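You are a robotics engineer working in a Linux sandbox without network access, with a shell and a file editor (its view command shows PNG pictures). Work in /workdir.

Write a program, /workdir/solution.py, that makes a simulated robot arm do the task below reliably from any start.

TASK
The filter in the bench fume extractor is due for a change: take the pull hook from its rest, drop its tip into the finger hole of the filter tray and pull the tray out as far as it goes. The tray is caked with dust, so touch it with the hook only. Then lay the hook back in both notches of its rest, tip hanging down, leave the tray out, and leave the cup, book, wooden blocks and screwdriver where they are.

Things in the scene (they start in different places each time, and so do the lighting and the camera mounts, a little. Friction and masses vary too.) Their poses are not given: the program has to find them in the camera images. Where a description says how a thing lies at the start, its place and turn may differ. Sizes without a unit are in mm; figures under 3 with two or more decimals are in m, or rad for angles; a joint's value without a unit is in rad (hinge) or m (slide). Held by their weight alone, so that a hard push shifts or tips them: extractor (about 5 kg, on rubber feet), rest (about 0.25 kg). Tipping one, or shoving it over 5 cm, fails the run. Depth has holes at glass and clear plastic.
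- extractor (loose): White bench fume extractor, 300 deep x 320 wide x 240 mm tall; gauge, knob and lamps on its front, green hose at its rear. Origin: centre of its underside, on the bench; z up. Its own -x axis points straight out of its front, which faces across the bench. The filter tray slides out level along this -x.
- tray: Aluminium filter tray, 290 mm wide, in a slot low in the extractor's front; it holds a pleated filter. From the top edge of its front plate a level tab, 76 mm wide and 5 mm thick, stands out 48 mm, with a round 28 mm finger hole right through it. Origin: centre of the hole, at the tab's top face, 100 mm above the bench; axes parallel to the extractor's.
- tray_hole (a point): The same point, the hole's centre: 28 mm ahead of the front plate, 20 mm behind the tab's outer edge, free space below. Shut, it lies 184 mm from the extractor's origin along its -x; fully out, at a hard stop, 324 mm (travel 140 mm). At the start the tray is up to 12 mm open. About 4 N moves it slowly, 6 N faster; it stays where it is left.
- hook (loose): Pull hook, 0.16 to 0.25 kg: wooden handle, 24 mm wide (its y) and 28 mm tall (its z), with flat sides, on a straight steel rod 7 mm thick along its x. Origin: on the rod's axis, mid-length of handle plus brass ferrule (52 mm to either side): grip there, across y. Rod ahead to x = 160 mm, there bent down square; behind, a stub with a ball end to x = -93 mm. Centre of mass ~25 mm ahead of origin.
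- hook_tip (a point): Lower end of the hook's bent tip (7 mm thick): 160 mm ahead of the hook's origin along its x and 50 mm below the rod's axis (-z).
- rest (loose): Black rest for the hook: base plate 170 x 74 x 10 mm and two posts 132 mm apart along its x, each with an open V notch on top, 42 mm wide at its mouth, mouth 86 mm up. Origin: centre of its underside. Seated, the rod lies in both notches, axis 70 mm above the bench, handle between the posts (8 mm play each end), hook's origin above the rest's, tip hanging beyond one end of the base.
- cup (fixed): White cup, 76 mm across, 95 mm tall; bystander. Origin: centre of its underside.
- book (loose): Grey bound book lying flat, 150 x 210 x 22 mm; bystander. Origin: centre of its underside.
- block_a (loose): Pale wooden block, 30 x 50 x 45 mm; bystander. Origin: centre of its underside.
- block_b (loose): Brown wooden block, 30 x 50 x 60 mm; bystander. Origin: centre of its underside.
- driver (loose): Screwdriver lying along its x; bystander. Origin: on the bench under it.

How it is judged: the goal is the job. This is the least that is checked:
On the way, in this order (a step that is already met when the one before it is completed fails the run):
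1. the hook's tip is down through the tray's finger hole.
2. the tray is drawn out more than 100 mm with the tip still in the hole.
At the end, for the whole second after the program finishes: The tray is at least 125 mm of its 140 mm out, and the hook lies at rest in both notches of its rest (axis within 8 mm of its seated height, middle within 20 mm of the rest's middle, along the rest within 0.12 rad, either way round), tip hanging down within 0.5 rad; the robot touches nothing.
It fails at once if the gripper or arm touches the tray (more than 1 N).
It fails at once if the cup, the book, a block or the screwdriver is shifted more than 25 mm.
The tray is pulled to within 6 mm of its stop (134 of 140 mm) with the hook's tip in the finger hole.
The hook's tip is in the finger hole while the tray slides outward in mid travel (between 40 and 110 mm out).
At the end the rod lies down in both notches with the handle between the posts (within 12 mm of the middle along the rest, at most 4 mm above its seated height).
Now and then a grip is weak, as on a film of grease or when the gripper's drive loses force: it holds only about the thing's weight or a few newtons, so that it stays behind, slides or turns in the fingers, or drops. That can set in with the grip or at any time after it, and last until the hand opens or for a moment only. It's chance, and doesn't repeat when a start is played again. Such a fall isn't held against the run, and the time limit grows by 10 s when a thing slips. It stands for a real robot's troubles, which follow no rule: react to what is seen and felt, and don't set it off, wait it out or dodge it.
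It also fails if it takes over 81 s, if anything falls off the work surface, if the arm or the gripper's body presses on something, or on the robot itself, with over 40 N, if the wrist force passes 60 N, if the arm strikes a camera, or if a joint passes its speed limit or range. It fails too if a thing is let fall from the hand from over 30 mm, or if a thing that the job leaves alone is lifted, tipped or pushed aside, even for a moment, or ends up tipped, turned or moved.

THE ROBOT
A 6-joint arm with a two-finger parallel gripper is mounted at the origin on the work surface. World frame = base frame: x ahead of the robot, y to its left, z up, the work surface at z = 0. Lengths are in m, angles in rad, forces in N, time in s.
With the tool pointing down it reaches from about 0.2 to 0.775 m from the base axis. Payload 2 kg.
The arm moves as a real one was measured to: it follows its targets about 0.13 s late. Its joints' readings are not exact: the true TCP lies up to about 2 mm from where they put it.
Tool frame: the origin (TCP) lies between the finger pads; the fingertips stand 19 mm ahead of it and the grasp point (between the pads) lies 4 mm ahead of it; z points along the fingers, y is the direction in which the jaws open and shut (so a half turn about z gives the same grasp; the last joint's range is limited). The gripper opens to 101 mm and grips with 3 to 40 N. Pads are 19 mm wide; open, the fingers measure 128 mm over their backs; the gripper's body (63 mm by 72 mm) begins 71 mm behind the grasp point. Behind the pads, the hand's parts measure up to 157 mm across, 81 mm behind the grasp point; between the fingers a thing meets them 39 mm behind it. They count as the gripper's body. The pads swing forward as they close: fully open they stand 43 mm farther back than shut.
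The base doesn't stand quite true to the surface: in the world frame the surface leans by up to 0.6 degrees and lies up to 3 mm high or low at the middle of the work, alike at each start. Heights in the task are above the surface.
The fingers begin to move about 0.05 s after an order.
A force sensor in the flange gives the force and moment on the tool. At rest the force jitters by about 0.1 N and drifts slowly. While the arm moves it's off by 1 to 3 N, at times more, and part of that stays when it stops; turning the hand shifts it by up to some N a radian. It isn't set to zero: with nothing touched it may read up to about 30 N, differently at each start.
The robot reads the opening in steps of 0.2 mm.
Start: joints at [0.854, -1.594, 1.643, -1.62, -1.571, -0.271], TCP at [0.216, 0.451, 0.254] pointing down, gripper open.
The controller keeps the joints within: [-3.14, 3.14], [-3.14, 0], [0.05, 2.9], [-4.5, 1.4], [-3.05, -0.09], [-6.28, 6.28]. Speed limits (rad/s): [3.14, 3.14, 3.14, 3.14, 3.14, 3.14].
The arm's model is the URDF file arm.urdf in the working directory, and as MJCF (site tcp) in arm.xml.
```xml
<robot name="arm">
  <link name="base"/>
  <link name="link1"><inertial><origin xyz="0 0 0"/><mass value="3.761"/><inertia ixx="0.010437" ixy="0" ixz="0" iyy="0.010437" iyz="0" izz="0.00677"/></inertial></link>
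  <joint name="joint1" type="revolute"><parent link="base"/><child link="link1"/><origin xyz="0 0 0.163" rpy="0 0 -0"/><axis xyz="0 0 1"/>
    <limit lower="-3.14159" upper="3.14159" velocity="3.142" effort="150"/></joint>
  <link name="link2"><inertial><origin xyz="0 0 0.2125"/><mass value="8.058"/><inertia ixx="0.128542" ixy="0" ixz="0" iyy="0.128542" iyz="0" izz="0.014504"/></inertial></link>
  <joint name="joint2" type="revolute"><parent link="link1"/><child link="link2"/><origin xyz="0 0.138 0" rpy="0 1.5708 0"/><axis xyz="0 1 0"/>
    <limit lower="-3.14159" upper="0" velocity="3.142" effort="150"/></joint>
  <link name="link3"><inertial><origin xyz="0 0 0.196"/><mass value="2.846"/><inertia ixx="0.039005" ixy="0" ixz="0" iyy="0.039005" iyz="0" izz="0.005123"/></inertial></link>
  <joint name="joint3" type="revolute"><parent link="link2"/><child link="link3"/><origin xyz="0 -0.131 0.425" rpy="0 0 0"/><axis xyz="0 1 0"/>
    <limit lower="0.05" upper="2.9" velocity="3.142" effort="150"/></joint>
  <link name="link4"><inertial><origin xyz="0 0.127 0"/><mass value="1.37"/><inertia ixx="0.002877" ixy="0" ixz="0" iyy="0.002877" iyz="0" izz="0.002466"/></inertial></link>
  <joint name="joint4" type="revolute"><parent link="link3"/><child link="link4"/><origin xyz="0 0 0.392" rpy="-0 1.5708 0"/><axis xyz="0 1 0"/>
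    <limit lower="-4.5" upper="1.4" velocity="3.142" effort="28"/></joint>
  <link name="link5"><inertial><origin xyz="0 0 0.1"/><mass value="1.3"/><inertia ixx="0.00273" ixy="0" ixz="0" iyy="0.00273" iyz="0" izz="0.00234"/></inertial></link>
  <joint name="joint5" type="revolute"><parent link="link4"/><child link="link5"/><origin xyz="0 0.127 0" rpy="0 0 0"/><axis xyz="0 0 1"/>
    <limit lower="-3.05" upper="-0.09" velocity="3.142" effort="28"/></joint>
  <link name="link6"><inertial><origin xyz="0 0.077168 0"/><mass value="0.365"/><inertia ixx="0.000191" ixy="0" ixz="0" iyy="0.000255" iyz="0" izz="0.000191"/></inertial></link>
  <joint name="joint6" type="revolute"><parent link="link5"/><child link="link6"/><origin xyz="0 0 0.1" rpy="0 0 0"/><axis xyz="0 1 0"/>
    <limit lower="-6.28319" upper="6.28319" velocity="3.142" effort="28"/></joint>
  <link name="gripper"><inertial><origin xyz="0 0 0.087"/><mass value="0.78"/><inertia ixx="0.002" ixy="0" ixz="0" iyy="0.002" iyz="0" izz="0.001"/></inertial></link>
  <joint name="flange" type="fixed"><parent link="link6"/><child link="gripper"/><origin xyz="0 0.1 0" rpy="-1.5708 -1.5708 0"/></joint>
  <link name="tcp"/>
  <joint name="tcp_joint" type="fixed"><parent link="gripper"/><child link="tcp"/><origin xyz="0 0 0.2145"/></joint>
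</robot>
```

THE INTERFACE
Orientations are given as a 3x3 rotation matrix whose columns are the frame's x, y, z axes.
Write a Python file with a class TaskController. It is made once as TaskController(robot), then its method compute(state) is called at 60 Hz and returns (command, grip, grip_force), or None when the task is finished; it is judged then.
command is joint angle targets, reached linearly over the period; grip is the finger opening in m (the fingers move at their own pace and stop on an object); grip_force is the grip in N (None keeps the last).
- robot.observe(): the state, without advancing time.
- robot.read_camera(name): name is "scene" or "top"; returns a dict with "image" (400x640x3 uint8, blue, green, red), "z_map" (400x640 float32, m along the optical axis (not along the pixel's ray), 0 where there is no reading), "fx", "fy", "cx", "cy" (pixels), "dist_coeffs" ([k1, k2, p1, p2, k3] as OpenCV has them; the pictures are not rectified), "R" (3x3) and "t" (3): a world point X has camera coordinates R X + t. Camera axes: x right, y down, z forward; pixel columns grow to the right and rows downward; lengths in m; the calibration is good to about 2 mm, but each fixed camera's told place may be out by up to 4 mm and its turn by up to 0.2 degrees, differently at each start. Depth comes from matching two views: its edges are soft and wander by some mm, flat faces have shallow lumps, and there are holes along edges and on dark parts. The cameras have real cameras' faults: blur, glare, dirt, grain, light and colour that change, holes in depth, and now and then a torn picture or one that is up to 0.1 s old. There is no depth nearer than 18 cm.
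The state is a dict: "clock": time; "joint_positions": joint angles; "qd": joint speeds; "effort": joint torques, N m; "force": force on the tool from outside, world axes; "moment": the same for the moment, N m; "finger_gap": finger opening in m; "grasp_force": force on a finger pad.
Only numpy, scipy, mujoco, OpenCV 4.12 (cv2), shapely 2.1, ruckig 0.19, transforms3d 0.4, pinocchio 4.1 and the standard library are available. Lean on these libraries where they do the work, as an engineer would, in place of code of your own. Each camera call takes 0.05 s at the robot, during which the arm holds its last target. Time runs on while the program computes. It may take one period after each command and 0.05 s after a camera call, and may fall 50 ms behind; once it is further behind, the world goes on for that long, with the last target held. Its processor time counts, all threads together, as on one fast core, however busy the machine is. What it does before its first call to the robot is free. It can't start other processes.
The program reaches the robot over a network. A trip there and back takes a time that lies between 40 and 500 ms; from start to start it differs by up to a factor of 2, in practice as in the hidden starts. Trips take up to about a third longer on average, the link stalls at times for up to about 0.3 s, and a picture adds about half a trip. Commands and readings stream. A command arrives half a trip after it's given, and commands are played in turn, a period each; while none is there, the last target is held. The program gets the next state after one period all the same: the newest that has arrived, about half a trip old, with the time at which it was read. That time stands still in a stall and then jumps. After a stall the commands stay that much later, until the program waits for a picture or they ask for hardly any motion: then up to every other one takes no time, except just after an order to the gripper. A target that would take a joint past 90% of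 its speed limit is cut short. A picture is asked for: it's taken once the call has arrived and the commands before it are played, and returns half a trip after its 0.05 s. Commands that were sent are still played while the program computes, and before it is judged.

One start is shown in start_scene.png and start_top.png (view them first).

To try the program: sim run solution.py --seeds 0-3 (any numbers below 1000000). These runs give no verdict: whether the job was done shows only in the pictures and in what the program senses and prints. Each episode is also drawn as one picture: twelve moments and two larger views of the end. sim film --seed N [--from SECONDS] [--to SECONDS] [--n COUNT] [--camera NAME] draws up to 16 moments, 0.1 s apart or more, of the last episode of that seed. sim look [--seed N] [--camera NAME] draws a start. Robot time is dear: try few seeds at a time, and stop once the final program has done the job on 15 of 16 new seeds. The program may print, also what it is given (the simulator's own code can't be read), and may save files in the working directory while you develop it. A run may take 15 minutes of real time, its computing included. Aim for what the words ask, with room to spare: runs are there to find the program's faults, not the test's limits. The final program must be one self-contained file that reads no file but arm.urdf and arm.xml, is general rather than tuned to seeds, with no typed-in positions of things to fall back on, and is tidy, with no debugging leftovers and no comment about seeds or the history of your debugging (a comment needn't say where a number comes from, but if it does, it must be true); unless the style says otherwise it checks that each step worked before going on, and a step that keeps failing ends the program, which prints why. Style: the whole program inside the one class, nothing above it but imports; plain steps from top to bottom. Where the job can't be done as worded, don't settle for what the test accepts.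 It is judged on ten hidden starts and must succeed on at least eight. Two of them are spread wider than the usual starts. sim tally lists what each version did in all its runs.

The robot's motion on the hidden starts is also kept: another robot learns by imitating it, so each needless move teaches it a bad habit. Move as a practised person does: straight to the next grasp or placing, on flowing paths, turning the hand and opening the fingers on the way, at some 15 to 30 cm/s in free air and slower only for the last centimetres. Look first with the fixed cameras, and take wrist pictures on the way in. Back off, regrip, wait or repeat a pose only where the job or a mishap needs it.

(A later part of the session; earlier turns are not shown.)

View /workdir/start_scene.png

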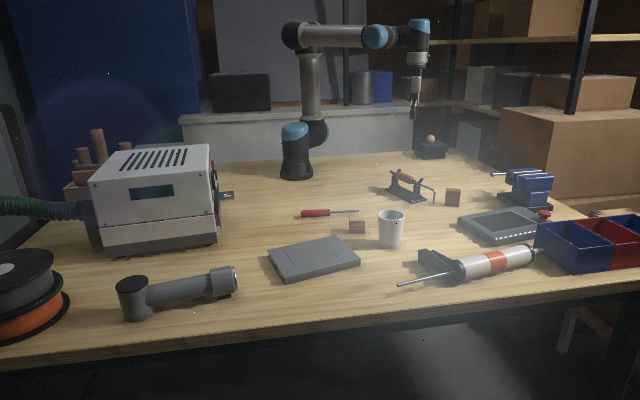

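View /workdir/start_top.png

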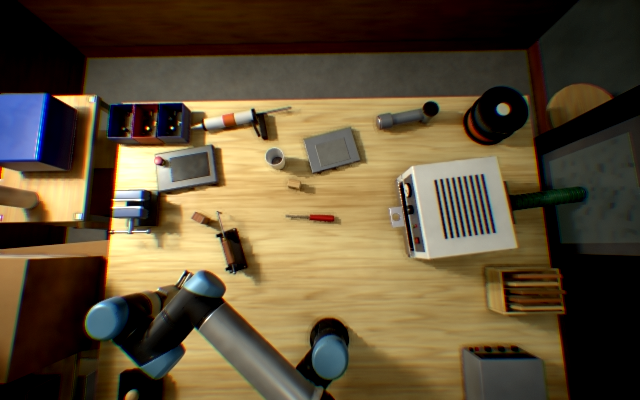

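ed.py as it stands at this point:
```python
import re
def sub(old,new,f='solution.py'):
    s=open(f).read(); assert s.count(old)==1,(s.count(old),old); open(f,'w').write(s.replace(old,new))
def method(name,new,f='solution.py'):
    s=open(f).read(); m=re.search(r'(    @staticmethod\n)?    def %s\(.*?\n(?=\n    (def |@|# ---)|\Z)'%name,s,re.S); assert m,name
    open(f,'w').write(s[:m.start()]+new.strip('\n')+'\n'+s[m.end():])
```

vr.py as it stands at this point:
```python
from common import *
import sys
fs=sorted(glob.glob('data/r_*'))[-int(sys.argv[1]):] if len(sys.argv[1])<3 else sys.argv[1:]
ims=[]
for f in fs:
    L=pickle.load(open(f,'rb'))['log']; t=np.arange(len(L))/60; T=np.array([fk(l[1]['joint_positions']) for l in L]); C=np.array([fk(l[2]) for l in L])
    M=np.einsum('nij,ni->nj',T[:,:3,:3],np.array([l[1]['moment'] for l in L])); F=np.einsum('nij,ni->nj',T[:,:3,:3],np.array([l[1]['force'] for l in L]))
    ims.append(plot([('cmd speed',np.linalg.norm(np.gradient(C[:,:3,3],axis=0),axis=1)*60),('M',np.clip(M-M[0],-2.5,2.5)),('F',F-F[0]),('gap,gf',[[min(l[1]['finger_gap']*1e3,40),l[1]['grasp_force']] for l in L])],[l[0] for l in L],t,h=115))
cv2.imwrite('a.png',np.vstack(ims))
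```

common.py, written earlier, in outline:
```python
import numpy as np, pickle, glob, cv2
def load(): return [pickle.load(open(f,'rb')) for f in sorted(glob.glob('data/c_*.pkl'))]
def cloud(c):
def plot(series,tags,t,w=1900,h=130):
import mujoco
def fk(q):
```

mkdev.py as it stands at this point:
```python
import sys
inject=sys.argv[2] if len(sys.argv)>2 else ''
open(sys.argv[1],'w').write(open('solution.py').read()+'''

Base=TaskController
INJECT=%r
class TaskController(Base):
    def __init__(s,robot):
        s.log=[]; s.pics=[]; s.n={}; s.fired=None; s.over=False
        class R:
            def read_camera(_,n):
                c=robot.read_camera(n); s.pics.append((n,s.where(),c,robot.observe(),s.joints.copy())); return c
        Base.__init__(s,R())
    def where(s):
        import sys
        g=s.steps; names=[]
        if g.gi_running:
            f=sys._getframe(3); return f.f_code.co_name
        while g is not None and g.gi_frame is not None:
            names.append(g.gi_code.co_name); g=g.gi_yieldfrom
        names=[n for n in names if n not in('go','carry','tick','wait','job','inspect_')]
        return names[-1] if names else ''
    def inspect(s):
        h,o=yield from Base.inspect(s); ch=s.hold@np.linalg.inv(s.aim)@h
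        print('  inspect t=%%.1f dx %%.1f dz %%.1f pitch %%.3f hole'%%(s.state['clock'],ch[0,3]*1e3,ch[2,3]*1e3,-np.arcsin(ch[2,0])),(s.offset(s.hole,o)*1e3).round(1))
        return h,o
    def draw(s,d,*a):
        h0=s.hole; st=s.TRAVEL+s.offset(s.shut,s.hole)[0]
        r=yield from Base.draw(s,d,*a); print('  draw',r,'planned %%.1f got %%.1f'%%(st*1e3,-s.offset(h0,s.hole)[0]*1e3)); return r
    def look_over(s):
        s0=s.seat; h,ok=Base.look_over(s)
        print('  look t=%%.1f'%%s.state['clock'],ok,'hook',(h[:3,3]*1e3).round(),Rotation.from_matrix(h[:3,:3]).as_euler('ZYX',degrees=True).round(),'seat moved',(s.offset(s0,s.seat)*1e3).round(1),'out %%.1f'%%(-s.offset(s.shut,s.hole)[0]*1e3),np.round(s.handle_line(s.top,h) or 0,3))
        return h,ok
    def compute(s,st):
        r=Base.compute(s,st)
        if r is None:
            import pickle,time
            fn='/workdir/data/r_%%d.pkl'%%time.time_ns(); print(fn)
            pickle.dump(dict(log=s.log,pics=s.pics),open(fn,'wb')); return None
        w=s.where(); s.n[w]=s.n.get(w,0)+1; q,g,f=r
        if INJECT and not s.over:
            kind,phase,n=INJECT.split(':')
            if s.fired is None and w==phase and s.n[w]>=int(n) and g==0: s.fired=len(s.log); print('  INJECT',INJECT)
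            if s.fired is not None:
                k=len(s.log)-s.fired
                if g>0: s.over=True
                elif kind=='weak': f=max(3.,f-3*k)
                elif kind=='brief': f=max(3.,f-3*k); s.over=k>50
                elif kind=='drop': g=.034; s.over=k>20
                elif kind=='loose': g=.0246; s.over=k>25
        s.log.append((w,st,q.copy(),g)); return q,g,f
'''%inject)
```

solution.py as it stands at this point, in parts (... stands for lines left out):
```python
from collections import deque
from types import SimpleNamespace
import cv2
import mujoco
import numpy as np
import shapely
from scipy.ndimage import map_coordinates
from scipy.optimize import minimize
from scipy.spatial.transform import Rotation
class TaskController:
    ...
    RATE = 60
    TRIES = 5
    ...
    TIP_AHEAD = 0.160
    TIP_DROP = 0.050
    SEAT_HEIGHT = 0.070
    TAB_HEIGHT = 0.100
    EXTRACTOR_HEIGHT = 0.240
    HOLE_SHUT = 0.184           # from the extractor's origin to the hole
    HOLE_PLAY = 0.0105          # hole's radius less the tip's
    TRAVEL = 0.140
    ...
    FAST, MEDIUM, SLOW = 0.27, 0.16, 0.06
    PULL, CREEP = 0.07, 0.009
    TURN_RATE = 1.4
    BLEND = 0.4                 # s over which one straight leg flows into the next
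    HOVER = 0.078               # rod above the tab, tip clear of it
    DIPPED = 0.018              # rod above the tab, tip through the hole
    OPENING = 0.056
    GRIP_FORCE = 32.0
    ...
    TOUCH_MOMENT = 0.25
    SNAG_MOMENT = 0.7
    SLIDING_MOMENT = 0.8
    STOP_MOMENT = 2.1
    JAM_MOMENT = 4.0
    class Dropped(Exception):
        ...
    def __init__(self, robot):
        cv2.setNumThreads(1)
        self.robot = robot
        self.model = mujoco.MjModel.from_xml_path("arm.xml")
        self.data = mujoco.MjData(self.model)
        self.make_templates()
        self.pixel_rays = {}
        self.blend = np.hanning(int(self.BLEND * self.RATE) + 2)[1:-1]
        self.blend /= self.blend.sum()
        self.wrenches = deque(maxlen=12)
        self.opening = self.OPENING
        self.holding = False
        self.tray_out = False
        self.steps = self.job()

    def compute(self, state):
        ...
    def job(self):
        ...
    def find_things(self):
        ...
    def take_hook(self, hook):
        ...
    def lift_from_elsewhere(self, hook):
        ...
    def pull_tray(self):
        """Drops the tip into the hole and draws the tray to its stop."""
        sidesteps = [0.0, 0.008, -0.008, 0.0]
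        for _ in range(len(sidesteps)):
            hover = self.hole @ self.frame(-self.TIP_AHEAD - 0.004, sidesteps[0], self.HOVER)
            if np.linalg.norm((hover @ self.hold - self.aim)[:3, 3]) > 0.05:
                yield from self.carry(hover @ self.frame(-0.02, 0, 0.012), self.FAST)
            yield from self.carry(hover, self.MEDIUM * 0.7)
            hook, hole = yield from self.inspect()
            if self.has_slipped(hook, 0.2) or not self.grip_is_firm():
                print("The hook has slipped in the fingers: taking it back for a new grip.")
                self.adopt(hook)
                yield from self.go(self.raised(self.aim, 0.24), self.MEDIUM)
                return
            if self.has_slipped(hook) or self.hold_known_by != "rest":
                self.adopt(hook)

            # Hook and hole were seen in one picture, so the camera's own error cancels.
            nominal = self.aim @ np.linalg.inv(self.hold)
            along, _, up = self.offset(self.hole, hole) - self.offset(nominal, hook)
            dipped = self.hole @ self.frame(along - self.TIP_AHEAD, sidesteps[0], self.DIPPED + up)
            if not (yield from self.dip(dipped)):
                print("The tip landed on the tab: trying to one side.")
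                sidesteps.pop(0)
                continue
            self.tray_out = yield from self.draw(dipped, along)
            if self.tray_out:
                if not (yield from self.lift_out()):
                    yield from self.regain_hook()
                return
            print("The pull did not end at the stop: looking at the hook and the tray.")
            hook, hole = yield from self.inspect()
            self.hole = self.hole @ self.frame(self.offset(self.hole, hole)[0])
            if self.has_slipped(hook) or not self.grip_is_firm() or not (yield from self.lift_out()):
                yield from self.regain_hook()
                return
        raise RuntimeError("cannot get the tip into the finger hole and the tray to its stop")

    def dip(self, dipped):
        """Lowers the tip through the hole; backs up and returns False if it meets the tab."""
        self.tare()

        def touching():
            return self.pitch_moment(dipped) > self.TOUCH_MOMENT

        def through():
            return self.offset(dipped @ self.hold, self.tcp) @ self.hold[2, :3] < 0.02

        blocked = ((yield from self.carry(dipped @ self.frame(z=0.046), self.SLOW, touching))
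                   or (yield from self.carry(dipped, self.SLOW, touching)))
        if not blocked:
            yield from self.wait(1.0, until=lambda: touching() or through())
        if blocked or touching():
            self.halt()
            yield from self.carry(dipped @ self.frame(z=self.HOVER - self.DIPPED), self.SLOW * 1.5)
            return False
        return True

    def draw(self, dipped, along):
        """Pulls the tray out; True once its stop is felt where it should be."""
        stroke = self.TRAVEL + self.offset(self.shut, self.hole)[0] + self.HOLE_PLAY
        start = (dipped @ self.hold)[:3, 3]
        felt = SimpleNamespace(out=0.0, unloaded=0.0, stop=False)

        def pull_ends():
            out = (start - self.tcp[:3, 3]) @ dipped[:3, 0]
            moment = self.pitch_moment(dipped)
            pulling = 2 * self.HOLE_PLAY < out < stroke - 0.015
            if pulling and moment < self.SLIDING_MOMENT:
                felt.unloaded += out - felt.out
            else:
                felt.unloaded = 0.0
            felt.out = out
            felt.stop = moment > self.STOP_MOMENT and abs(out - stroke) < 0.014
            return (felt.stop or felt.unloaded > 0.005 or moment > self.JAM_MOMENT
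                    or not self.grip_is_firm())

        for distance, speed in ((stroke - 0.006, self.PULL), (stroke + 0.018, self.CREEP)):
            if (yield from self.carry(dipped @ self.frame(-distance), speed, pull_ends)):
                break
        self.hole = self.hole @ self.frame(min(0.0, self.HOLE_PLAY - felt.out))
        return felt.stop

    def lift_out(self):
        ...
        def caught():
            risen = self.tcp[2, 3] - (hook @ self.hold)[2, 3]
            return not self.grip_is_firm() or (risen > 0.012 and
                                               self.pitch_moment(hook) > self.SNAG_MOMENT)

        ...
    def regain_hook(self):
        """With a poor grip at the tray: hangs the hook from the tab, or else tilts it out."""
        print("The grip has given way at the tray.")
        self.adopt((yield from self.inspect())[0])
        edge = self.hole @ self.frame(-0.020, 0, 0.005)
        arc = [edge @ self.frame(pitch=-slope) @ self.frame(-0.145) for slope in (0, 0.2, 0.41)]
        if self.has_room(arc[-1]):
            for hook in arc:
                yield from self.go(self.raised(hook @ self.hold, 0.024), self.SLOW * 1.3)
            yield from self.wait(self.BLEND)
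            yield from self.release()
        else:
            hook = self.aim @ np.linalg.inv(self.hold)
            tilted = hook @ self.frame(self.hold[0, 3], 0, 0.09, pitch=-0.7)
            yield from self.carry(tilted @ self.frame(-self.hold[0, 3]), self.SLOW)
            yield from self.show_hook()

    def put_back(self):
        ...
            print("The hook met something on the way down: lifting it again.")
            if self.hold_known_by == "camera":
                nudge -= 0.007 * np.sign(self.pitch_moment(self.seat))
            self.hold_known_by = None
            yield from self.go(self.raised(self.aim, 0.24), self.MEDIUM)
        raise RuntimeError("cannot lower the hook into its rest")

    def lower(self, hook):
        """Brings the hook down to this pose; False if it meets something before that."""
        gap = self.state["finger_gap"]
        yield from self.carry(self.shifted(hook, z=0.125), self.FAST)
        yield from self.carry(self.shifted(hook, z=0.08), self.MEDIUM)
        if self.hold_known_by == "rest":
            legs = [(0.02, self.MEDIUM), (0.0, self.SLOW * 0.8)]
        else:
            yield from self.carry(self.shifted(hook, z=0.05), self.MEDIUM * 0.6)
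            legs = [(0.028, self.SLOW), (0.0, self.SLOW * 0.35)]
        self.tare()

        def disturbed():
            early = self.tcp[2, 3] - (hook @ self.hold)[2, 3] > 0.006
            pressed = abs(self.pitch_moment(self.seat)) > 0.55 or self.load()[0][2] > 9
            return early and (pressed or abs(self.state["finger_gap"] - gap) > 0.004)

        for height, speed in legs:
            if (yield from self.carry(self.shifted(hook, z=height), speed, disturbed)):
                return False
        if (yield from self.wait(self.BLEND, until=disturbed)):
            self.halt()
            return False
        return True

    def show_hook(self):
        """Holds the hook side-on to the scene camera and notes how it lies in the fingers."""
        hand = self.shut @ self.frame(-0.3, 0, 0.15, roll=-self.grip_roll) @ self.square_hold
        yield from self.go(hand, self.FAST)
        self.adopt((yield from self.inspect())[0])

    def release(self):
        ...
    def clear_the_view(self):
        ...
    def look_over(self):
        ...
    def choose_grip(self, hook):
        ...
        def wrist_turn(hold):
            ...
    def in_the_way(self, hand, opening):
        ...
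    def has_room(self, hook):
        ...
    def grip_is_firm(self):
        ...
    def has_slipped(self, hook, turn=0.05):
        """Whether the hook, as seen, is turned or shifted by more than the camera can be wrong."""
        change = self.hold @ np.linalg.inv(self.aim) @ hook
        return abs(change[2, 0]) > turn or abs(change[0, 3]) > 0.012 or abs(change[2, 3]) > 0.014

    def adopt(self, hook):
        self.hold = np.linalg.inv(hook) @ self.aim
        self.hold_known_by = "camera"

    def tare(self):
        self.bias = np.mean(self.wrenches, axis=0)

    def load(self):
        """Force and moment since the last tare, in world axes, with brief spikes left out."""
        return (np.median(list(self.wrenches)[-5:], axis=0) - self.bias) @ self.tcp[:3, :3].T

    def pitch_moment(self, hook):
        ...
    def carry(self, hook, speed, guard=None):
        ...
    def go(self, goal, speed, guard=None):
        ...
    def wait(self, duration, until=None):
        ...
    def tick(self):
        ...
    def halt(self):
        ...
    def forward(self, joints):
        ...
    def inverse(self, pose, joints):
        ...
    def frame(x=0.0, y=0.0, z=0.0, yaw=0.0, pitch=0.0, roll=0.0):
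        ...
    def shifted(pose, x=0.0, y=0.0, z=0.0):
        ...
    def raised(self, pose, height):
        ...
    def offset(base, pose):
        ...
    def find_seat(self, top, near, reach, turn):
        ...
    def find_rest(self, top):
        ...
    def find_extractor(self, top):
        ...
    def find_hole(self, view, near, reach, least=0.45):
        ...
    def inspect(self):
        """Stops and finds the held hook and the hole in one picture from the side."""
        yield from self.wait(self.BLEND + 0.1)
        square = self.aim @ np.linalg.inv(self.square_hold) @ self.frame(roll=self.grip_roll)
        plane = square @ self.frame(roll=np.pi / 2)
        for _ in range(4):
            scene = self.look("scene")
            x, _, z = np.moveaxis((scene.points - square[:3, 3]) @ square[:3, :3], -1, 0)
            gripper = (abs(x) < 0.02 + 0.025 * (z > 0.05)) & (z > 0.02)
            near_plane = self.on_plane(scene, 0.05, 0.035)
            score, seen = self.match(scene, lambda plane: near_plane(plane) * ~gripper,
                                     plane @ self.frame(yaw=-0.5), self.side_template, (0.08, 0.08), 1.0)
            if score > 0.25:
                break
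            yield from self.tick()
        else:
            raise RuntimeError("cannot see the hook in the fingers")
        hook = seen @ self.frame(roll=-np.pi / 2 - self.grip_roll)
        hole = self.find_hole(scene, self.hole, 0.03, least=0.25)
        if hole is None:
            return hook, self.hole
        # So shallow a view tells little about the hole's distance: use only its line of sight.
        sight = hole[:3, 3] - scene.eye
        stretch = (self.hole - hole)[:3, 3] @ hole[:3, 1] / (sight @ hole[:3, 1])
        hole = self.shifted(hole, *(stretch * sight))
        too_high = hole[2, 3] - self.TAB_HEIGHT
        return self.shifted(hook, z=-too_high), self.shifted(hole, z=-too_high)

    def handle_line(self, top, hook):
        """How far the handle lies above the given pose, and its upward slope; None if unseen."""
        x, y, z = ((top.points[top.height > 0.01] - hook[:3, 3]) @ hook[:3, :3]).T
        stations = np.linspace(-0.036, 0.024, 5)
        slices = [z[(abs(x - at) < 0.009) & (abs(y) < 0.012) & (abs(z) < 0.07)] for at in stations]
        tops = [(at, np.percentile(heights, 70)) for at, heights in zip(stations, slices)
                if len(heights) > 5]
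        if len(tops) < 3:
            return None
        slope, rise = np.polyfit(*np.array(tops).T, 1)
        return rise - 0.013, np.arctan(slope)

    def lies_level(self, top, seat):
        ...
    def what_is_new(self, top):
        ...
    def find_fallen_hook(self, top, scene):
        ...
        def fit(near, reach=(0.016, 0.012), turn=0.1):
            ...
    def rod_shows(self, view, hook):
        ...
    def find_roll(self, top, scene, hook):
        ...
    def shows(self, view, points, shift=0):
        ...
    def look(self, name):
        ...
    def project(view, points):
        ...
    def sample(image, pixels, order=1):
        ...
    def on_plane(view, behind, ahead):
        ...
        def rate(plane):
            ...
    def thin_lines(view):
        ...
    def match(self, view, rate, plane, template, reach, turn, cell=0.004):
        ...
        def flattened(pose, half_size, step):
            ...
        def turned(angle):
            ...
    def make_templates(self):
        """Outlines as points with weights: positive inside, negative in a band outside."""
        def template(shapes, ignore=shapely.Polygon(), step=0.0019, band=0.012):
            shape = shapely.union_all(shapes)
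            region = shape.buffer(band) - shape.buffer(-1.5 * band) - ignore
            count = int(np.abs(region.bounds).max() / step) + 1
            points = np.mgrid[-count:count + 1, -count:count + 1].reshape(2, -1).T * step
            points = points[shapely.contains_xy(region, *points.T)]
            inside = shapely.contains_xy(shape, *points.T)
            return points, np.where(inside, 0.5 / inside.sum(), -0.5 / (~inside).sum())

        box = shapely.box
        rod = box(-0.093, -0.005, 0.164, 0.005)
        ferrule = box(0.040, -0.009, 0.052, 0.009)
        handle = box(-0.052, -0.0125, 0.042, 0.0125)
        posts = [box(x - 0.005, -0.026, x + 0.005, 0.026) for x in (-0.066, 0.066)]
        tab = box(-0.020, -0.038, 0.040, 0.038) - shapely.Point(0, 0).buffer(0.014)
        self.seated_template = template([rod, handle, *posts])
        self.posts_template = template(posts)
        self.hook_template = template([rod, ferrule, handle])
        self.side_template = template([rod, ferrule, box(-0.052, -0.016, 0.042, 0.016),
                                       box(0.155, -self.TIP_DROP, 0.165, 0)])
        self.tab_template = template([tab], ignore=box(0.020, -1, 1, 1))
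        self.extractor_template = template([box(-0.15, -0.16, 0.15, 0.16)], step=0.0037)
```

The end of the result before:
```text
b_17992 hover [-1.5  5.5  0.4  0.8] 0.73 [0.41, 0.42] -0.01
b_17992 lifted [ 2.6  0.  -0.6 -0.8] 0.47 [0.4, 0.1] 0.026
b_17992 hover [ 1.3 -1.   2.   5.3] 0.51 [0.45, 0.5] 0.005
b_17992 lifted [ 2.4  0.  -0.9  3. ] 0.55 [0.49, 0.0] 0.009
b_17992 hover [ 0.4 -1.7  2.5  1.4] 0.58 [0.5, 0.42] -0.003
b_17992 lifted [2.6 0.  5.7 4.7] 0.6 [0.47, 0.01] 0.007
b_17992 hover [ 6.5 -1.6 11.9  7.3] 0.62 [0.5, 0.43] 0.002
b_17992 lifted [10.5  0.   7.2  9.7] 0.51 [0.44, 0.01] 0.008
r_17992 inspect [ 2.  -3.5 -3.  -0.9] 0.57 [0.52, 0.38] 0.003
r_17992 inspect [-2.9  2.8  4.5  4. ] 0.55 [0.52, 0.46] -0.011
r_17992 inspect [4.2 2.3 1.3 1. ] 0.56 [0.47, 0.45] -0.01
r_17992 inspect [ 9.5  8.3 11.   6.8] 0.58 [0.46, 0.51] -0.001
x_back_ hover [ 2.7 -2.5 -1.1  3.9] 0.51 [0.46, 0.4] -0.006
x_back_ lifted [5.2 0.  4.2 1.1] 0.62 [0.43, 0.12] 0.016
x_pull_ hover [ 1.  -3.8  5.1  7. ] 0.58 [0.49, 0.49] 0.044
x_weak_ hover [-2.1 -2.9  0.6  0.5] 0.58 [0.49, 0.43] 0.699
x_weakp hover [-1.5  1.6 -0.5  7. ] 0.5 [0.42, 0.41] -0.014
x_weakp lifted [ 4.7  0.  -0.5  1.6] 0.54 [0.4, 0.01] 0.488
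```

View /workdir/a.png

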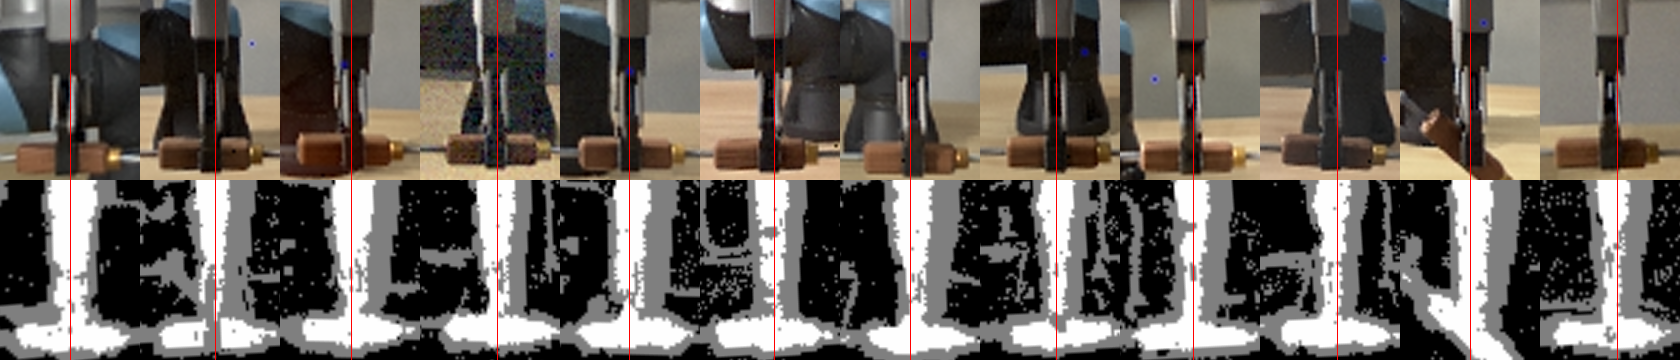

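```bash
cd /workdir; python3 - <<'E'
from ed import *
sub("self.extractor_template = template([box(-0.15, -0.16, 0.15, 0.16)], step=0.0037)","""# From above, the top strip of the extractor's front shows as a part of its top.
        self.extractor_template = template([box(-0.158, -0.16, 0.15, 0.16)], step=0.0037)""")
sub("deque(maxlen=12)","deque(maxlen=5)")
method('tare','''
    def tare(self):
        self.bias = np.median(self.wrenches, axis=0)
''')
sub("np.median(list(self.wrenches)[-5:], axis=0)","np.median(self.wrenches, axis=0)")
method('dip','''
    def dip(self, dipped):
        """Lowers the tip through the hole; backs up and returns False if it meets the tab."""
        self.tare()

        def touching():
            if self.above(dipped) > 0.046:
                self.tare()
            return self.pitch_moment(dipped) > self.TOUCH_MOMENT

        blocked = ((yield from self.carry(dipped @ self.frame(z=0.044), self.SLOW * 1.3, touching))
                   or (yield from self.carry(dipped, self.SLOW, touching)))
        if not blocked:
            yield from self.wait(1.0, until=lambda: touching() or self.above(dipped) < 0.022)
        if blocked or touching():
            self.halt()
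            yield from self.carry(dipped @ self.frame(z=self.HOVER - self.DIPPED), self.SLOW * 1.5)
            return False
        return True
''')
sub("""    def tare(self):""","""    def above(self, hook):
        \"\"\"How far the hand is, by its joints' readings, above where it holds the hook at this pose.\"\"\"
        return self.tcp[2, 3] - (hook @ self.hold)[2, 3]

    def tare(self):""")
sub("""            risen = self.tcp[2, 3] - (hook @ self.hold)[2, 3]
            return not self.grip_is_firm() or (risen > 0.012 and
                                               self.pitch_moment(hook) > self.SNAG_MOMENT)
""","""            snagged = self.above(hook) > 0.012 and self.pitch_moment(hook) > self.SNAG_MOMENT
            return snagged or not self.grip_is_firm()
""")
method('lower','''
    def lower(self, hook):
        """Brings the hook down to this pose; False if the grip changes or it meets something."""
        gap, force = self.state["finger_gap"], self.state["grasp_force"]
        self.tare()

        def disturbed():
            if self.above(hook) > 0.085:
                self.tare()
            pressed = abs(self.pitch_moment(self.seat)) > 0.55 or self.load()[0][2] > 9
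            changed = (abs(self.state["finger_gap"] - gap) > 0.004
                       or self.state["grasp_force"] < force / 2)
            return self.above(hook) > 0.006 and (pressed or changed)

        yield from self.carry(self.shifted(hook, z=0.125), self.FAST)
        if self.hold_known_by == "rest":
            legs = [(0.02, self.MEDIUM), (0.0, self.SLOW * 0.8)]
        else:
            legs = [(0.05, self.MEDIUM), (0.028, self.SLOW), (0.0, self.SLOW * 0.35)]
        for height, speed in legs:
            if (yield from self.carry(self.shifted(hook, z=height), speed, disturbed)):
                return False
        if (yield from self.wait(self.BLEND, until=disturbed)):
            self.halt()
            return False
        return True
''')
sub("""            if self.has_slipped(hook) or self.hold_known_by != "rest":
                self.adopt(hook)

            # Hook and hole were seen in one picture, so the camera's own error cancels.
            nominal = self.aim @ np.linalg.inv(self.hold)
            along, _, up = self.offset(self.hole, hole) - self.offset(nominal, hook)
""","""            if self.has_slipped(hook) or self.hold_known_by != "rest":
                self.adopt(hook)

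            # Hook and hole were seen in one picture, so the camera's own error cancels.
            error = self.offset(self.aim @ np.linalg.inv(self.hold), hook)
            self.scene_error += error[0]
            along, _, up = self.offset(self.hole, hole) - error
""")
sub("self.draw(dipped, along)","self.draw(dipped)")
sub("def draw(self, dipped, along)","def draw(self, dipped)")
sub("""            if self.has_slipped(hook) or not self.grip_is_firm() or not (yield from self.lift_out()):
""","""            slipped = self.has_slipped(hook) or not self.grip_is_firm()
            self.adopt(hook)
            if slipped or not (yield from self.lift_out()):
""")
sub("""                if not (yield from self.lift_out()):
                    yield from self.regain_hook()""","""                if not (yield from self.lift_out()):
                    self.adopt((yield from self.inspect())[0])
                    yield from self.regain_hook()""")
sub("""            if slipped or not (yield from self.lift_out()):
                yield from self.regain_hook()""","""            if slipped or not (yield from self.lift_out()):
                yield from self.regain_hook()""")
sub("""        self.adopt((yield from self.inspect())[0])
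        edge""","        edge")
sub("abs(change[0, 3]) > 0.012 or","abs(change[0, 3]) > 0.015 or")
sub("        self.tray_out = False\n","        self.tray_out = False\n        self.scene_error = 0.0      # the scene camera's error along the tray's travel\n")
s=open('solution.py').read(); i=s.index("        hook = seen @ self.frame(roll=-np.pi / 2 - self.grip_roll)"); j=s.index("    def handle_line")
open('solution.py','w').write(s[:i]+'''        hook = seen @ self.frame(roll=-np.pi / 2 - self.grip_roll)
        error = self.scene_error * self.hole[:3, 0]
        hole = self.find_hole(scene, self.hole, 0.03, least=0.25)
        if hole is None:
            return self.shifted(hook, *-error), self.hole
        # So shallow a view tells little about the hole's distance: use only its line of sight.
        sight = hole[:3, 3] - scene.eye
        stretch = (self.hole - hole)[:3, 3] @ hole[:3, 1] / (sight @ hole[:3, 1])
        hole = self.shifted(hole, *(stretch * sight))
        error[2] = hole[2, 3] - self.TAB_HEIGHT
        return self.shifted(hook, *-error), self.shifted(hole, *-error)

'''+s[j:])
sub("""        r=Base.compute(s,st)""","""        if INJECT.startswith(('grease','brief','loose')) and s.fired is not None and st['finger_gap']<.03 and s.opening==0: st=dict(st,grasp_force=29.)
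        r=Base.compute(s,st)""",'mkdev.py')
sub("kind=='weak'","kind in('weak','grease')",'mkdev.py')
E
cat > inj.sh <<'E'
n=0; for a in "$@"; do n=$((n+1)); python3 mkdev.py dev$n.py ${a%@*}; sim run dev$n.py --seeds ${a#*@}; done 2>&1 | grep -v '^[0-9]* run$'
E
bash inj.sh grease:pull_tray:1@14 drop:pull_tray:60@6 weak:draw:50@15 brief:lower:10@16
```

```text
seed 14: ran (37.22 s, 0.75 s of it while the program computed)
  peaks (forces smoothed over 0.04 s; joint_speed as a share of its limit): {'wrist_N': 20.32, 'joint_speed': 0.34}
  printed:
      INJECT grease:pull_tray:1
      inspect t=6.1 dx -0.9 dz -2.4 pitch 0.017 hole [-3.9  0.   0. ]
      draw False planned 138.0 got 150.2
    The pull did not end at the stop: looking at the hook and the tray.
      inspect t=12.9 dx 22.0 dz -6.7 pitch -0.005 hole [13.6  0.   0. ]
    The grip has given way at the tray.
      look t=18.1 False hook [503.  47.  37.] [-92. -27.   0.] seat moved [0.9 2.8 0. ] out 140.4 [ 0.005 -0.012]
      inspect t=25.3 dx 1.7 dz 6.0 pitch 0.042 hole [1.7 0.  0. ]
      draw True planned -0.4 got -0.0
      look t=35.3 True hook [421. 365.  70.] [-8.  0.  0.] seat moved [ 0.2 -2.1  0. ] out 140.4 [-0.004 -0.091]
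    Done: the tray is out and the hook is back in its rest.
    /workdir/data/r_1799225225945803500.pkl
seed 14 drawn, picture: /workdir/pics/film_23_14.png
seed 6: ran (41.34 s, 0.92 s of it while the program computed)
  peaks (forces smoothed over 0.04 s; joint_speed as a share of its limit): {'wrist_N': 17.44, 'joint_speed': 0.48}
  printed:
      INJECT drop:pull_tray:60
    The hook slipped out of the fingers.
      look t=8.5 False hook [567.  57.  12.] [-98.   0. -90.] seat moved [-1.3  0.5  0. ] out 10.0 [-0.009  0.003]
      inspect t=15.5 dx -4.5 dz 0.0 pitch 0.000 hole [-1.6 -0.  -0. ]
      look t=22.5 False hook [464. 245.  70.] [ -8.   0. -25.] seat moved [0.4 0.9 0. ] out 9.1 [-0.004 -0.067]
      inspect t=28.9 dx 7.2 dz 1.4 pitch -0.012 hole [ 1.1  0.  -0. ]
      draw True planned 130.9 got 128.3
      look t=39.5 True hook [464. 241.  70.] [-7.  0.  0.] seat moved [ 0.8 -4.5  0. ] out 139.6 [-0.004  0.019]
    Done: the tray is out and the hook is back in its rest.
    /workdir/data/r_1799225284388844807.pkl
seed 6 drawn, picture: /workdir/pics/film_24_6.png
seed 15: ran (13.75 s, 0.42 s of it while the program computed)
  peaks (forces smoothed over 0.04 s; joint_speed as a share of its limit): {'wrist_N': 9.93, 'joint_speed': 0.4}
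  printed:
      inspect t=5.9 dx 4.0 dz -0.5 pitch -0.006 hole [-3.9  0.   0. ]
      INJECT weak:draw:50
      draw False planned 130.2 got 34.1
    The pull did not end at the stop: looking at the hook and the tray.
      inspect t=9.1 dx 0.3 dz 0.6 pitch 0.016 hole [-29.2   0.    0. ]
    The grip has given way at the tray.
      inspect t=12.0 dx 25.2 dz -46.7 pitch 0.652 hole [0. 0. 0.]
    Stopped: the hook has slid too far in the fingers to be laid in its rest.
    /workdir/data/r_1799225310752108441.pkl
seed 15 drawn, picture: /workdir/pics/film_25_15.png
seed 16: stopped at 13.87 s: the force at the wrist passed 60 N (13.87 s, 0.29 s of it while the program computed)
  peaks (forces smoothed over 0.04 s; joint_speed as a share of its limit): {'wrist_N': 60.35, 'joint_speed': 0.31}
  printed:
      inspect t=6.1 dx 3.4 dz 1.3 pitch 0.001 hole [-2.5 -0.   0. ]
      draw True planned 134.5 got 135.3
      INJECT brief:lower:10
seed 16 drawn, picture: /workdir/pics/film_26_16.png
```

```bash
cd /workdir; sim film --seed 16 --from 11.4 --to 13.9 --n 12; sim film --seed 15 --from 9 --to 13 --n 12; python3 vr.py 3
```

```text
picture: /workdir/pics/part_0_16.png
picture: /workdir/pics/part_1_15.png
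```

View /workdir/pics/part_0_16.png

View /workdir/pics/part_1_15.png

View /workdir/pics/film_24_6.png

View /workdir/a.png

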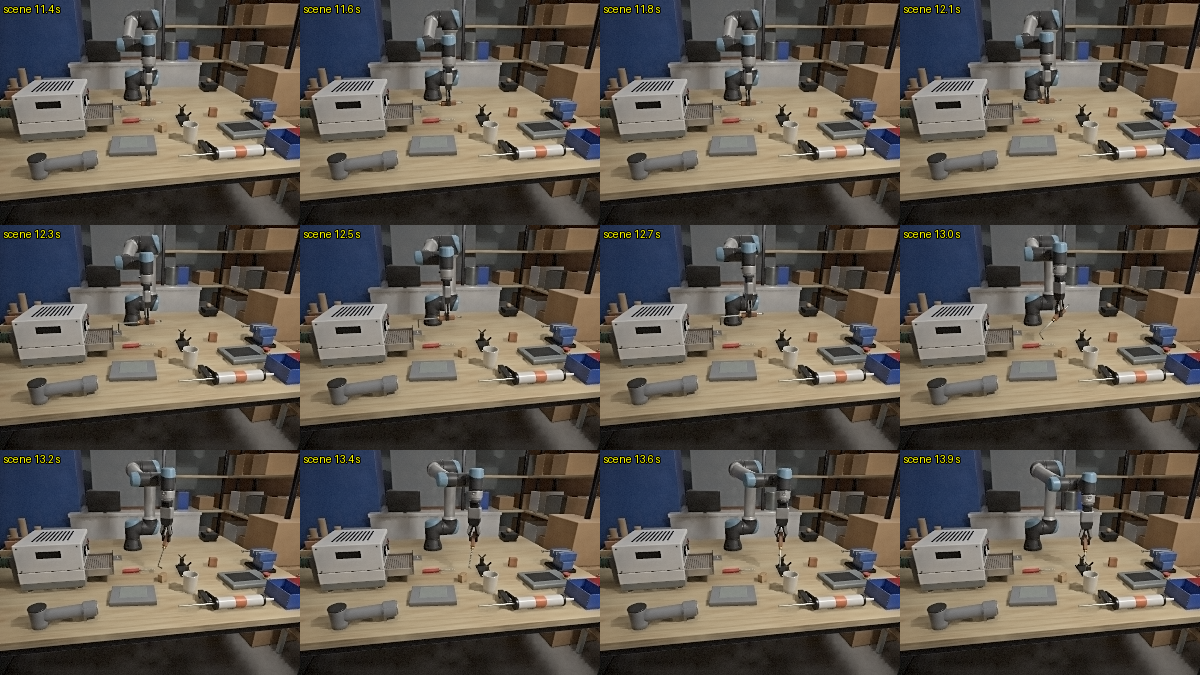

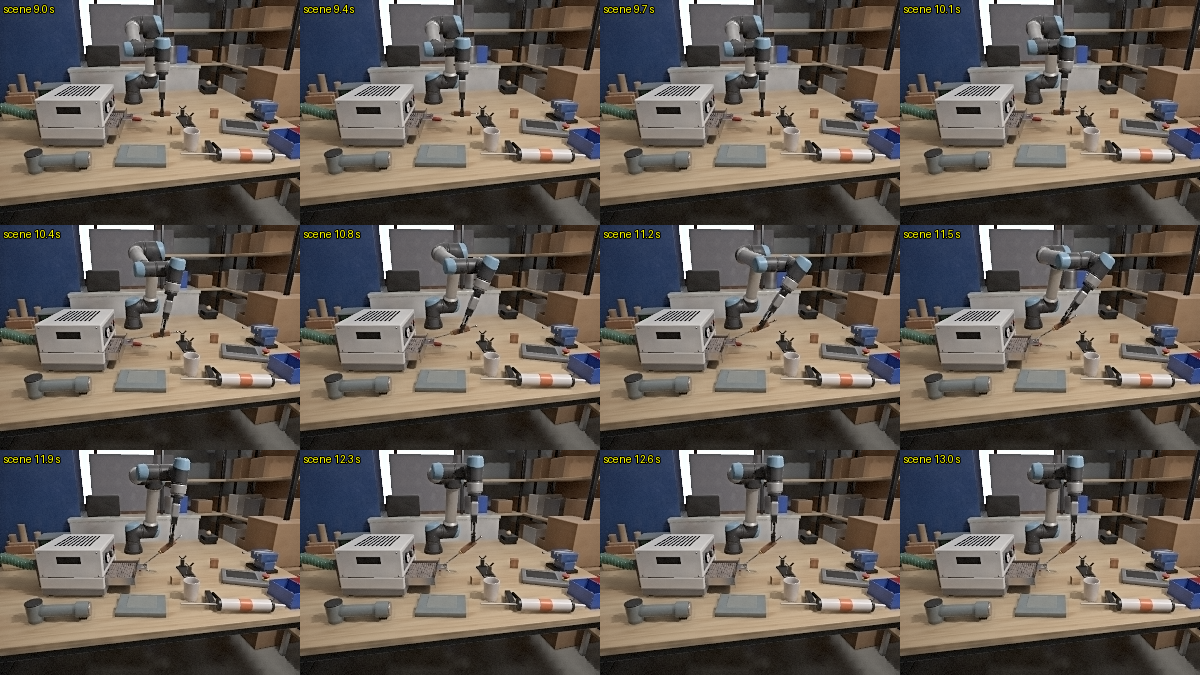

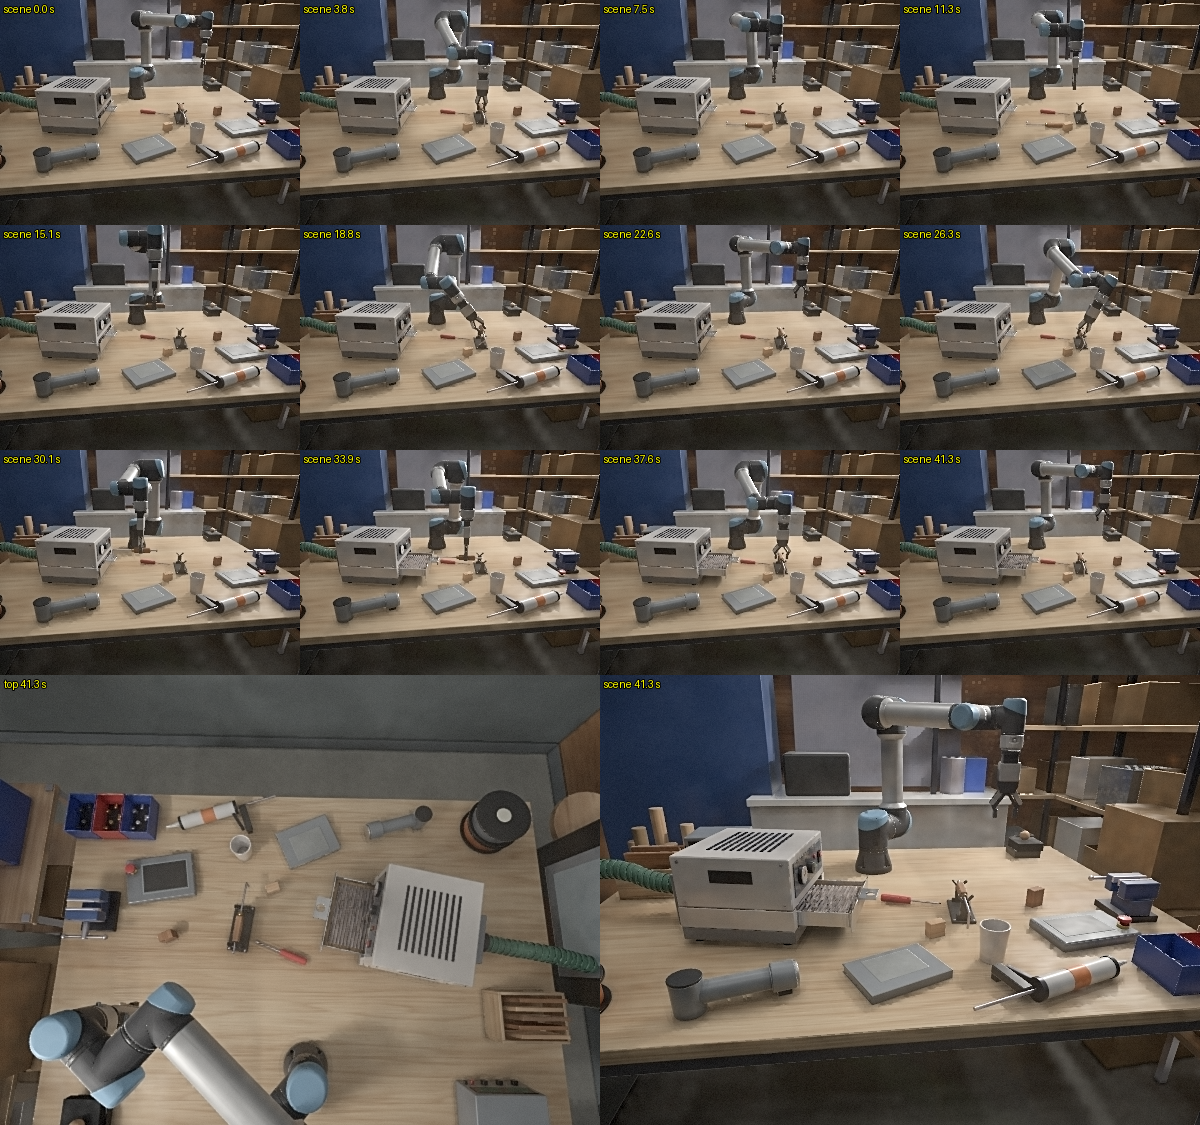

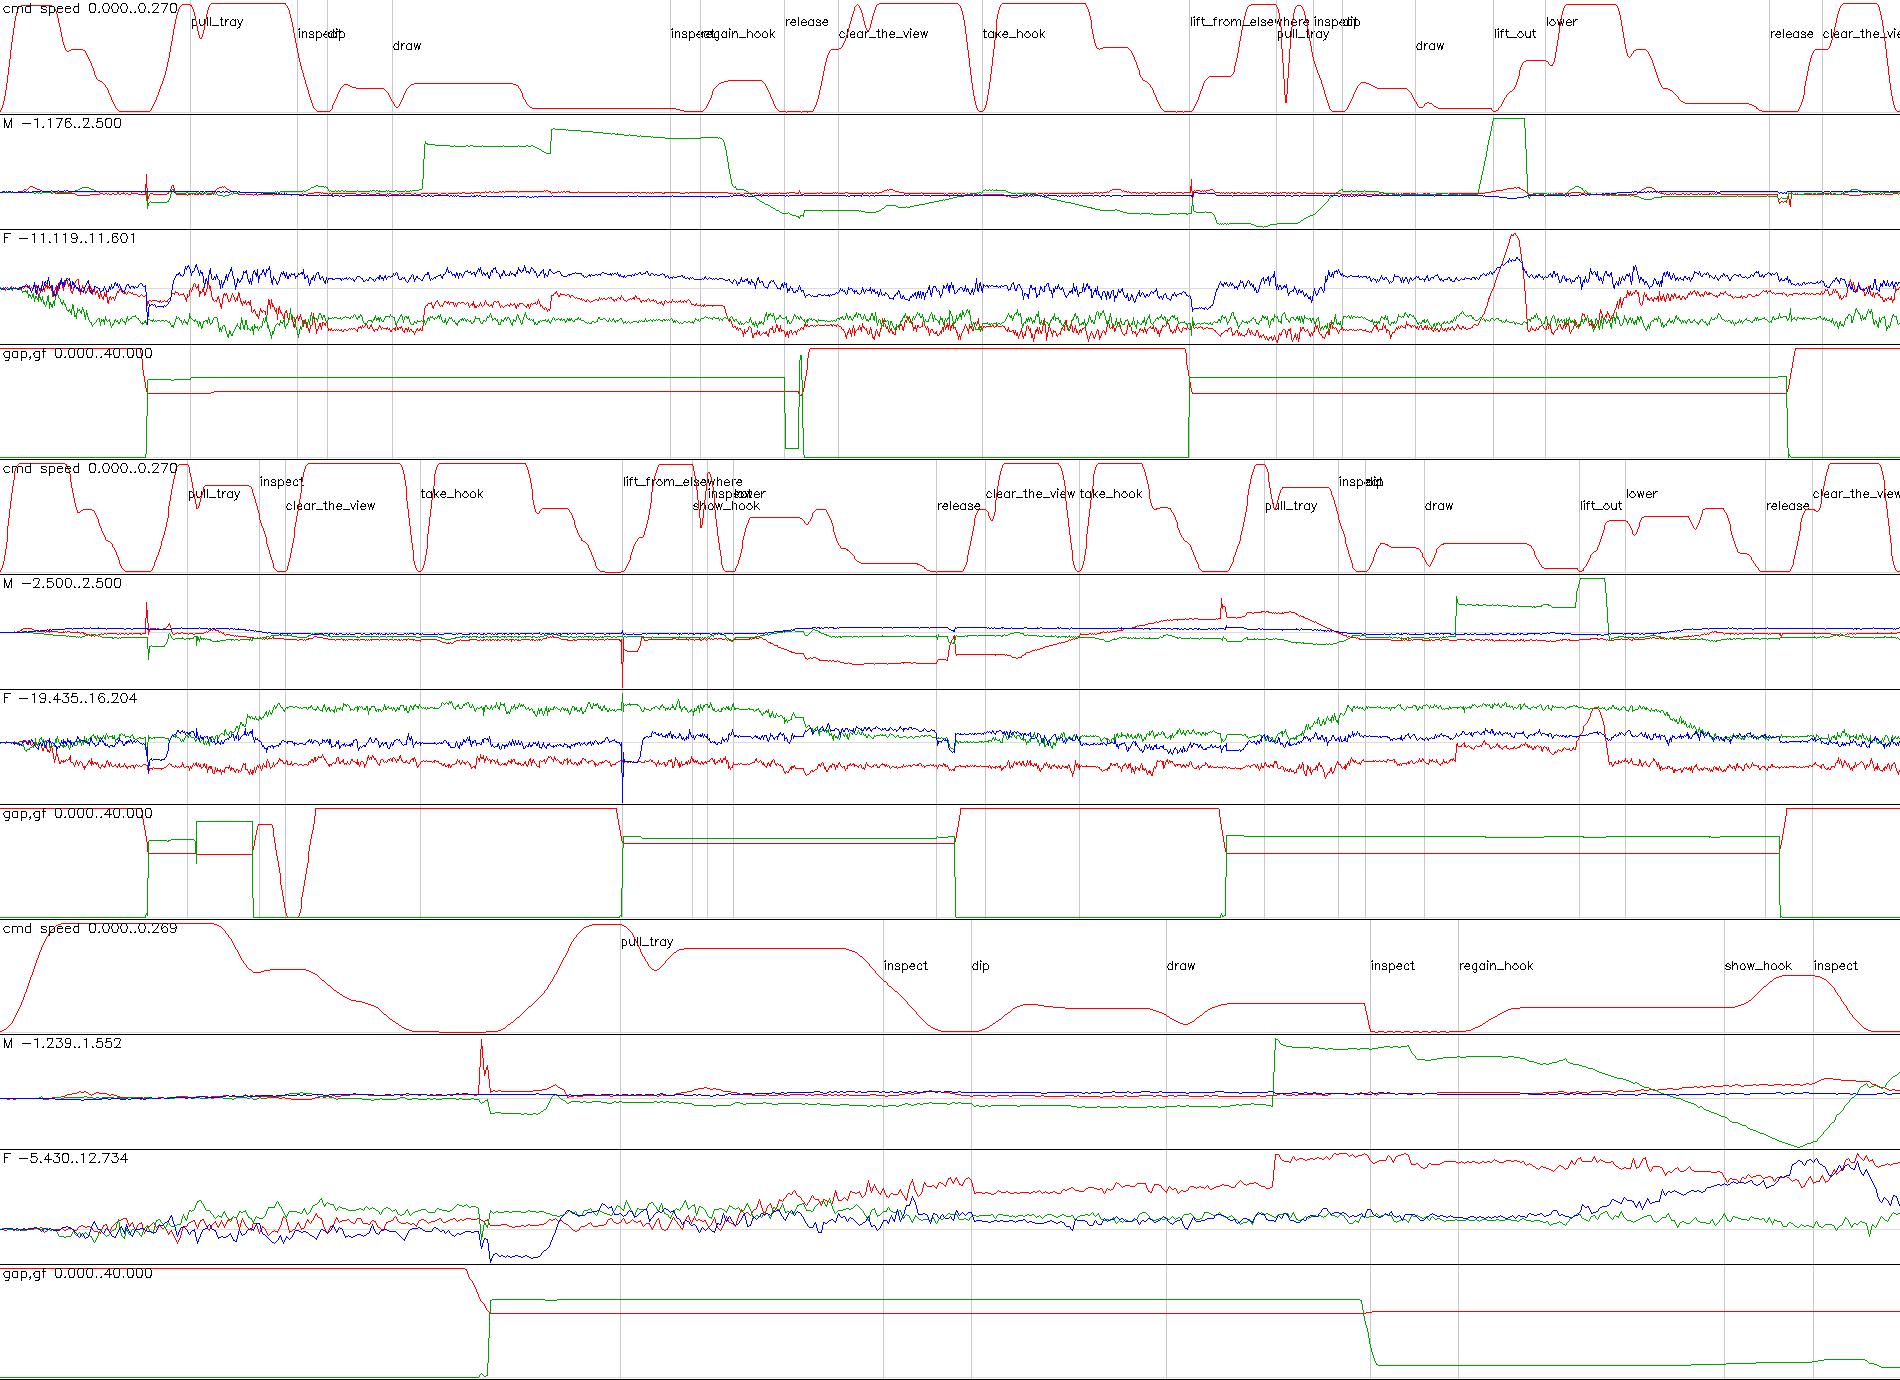

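```bash
cd /workdir; python3 - <<'E'
from common import *
L=pickle.load(open('data/r_1799225284388844807.pkl','rb'))['log']
g=np.array([l[1]['grasp_force'] for l in L]); i=np.argmax(g>33)
for l in L[i-8:i+10]:
    R=fk(l[1]['joint_positions'])[:3,:3]; print(l[0],round(l[1]['clock'],3),round(l[1]['grasp_force'],2),l[1]['finger_gap'],l[1]['moment']@R,l[1]['force']@R,l[3])
print()
for f in sorted(glob.glob('data/r_*')+glob.glob('data/b_*')+glob.glob('data/x_weak_*')):
    L=pickle.load(open(f,'rb'))['log']; seen=set(); K=[]
    for l in L:
        if l[1]['clock'] not in seen: seen.add(l[1]['clock']); K.append(l)
    M=np.array([l[1]['moment']@fk(l[1]['joint_positions'])[:3,:3] for l in K]); g=np.array([l[1]['grasp_force'] for l in K]); t=np.array([l[1]['clock'] for l in K])
    idx=np.array([i for i,l in enumerate(K) if l[0] in('lower','back') or ('x_weak' in f and l[0]=='carry')])
    if len(idx)==0: continue
    idx=idx[20:-25]
    d2=abs(M[idx,1]-(M[idx-1,1]+M[idx+1,1])/2)
    print(f[5:20],np.sort(d2)[-3:],g[idx].min().round(2),g[idx].max().round(2),np.diff(t).max().round(3))
E
```

```text
pull_tray 4.083 28.39 0.023184 [ 0.0966 -0.1369  0.1395] [-3.1024 -2.9946  2.1147] 0.0
pull_tray 4.1 28.39 0.023184 [ 0.1145 -0.1135  0.1415] [-1.6428 -3.7855  2.0636] 0.0
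pull_tray 4.117 28.39 0.023184 [ 0.1145 -0.121   0.1594] [-2.3086 -4.3494  2.7329] 0.0
pull_tray 4.133 28.39 0.023184 [ 0.1135 -0.1087  0.1368] [-1.5868 -4.4705  2.617 ] 0.0
pull_tray 4.15 28.39 0.023184 [ 0.0817 -0.1176  0.1213] [-0.728  -4.3363  2.9104] 0.0
pull_tray 4.167 28.2 0.023184 [ 0.0546 -0.031   0.1444] [-1.4679 -4.6546  2.1925] 0.0
pull_tray 4.183 27.61 0.023184 [ 0.1146 -0.032   0.1474] [-0.9187 -5.7464  0.8019] 0.0
pull_tray 4.2 19.48 0.023351999999999998 [ 0.0984 -0.0242  0.1229] [-0.3309 -5.0176  0.8199] 0.0
pull_tray 4.217 35.13 0.023016 [ 0.1281 -0.4152  0.1449] [-1.083  -5.267   3.7917] 0.0
pull_tray 4.233 34.97 0.023016 [ 0.0868 -0.0396  0.1443] [-1.6805 -4.8575  1.6483] 0.0
pull_tray 4.25 35.02 0.023016 [ 0.0833 -0.0608  0.1535] [-0.6972 -5.0691  1.1566] 0.0
pull_tray 4.267 34.95 0.023016 [ 0.1078 -0.2491  0.1688] [-1.6972 -5.3306 -0.2697] 0.0
pull_tray 4.283 34.96 0.023016 [ 0.0932 -0.0274  0.1398] [-0.9837 -6.01    1.2963] 0.0
pull_tray 4.3 34.97 0.023016 [ 0.0941 -0.1534  0.1341] [-2.2552 -5.4706  0.4112] 0.0
pull_tray 4.317 34.96 0.023016 [ 0.1207 -0.1008  0.1622] [-2.0411 -5.0836  0.9114] 0.0
pull_tray 4.333 34.97 0.023016 [ 0.1129 -0.1344  0.1514] [-1.5374 -5.4678  0.0489] 0.0
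pull_tray 4.35 34.97 0.023016 [ 0.1267 -0.1243  0.1423] [-1.4523 -6.34    0.7112] 0.0
pull_tray 4.367 34.97 0.023016 [ 0.1461 -0.0979  0.1275] [-0.6941 -6.6518  1.0965] 0.0

b_1799224049520 [0.0172 0.0172 0.0224] 36.05 36.16 0.783
b_1799224050840 [0.0207 0.0218 0.0227] 36.24 36.28 0.792
b_1799224051733 [0.0117 0.0158 0.0218] 36.11 36.2 0.742
b_1799224052695 [0.0356 0.037  0.0437] 36.19 36.24 0.933
r_1799225077967 [0.0335 0.0377 0.0383] 29.07 29.14 0.467
r_1799225078179 [0.0301 0.0306 0.0471] 29.16 29.21 0.508
r_1799225078181 [0.0455 0.0504 0.0514] 28.96 29.05 0.517
r_1799225078844 [0.0141 0.0162 0.0176] 28.79 28.88 0.508
r_1799225225945 [0.0184 0.0221 0.0243] 29.0 29.0 1.075
r_1799225284388 [0.0374 0.0396 0.0496] 28.73 29.45 1.042
x_weak_17992244 [0.1141 0.1328 0.1895] 2.98 4.49 0.883
```

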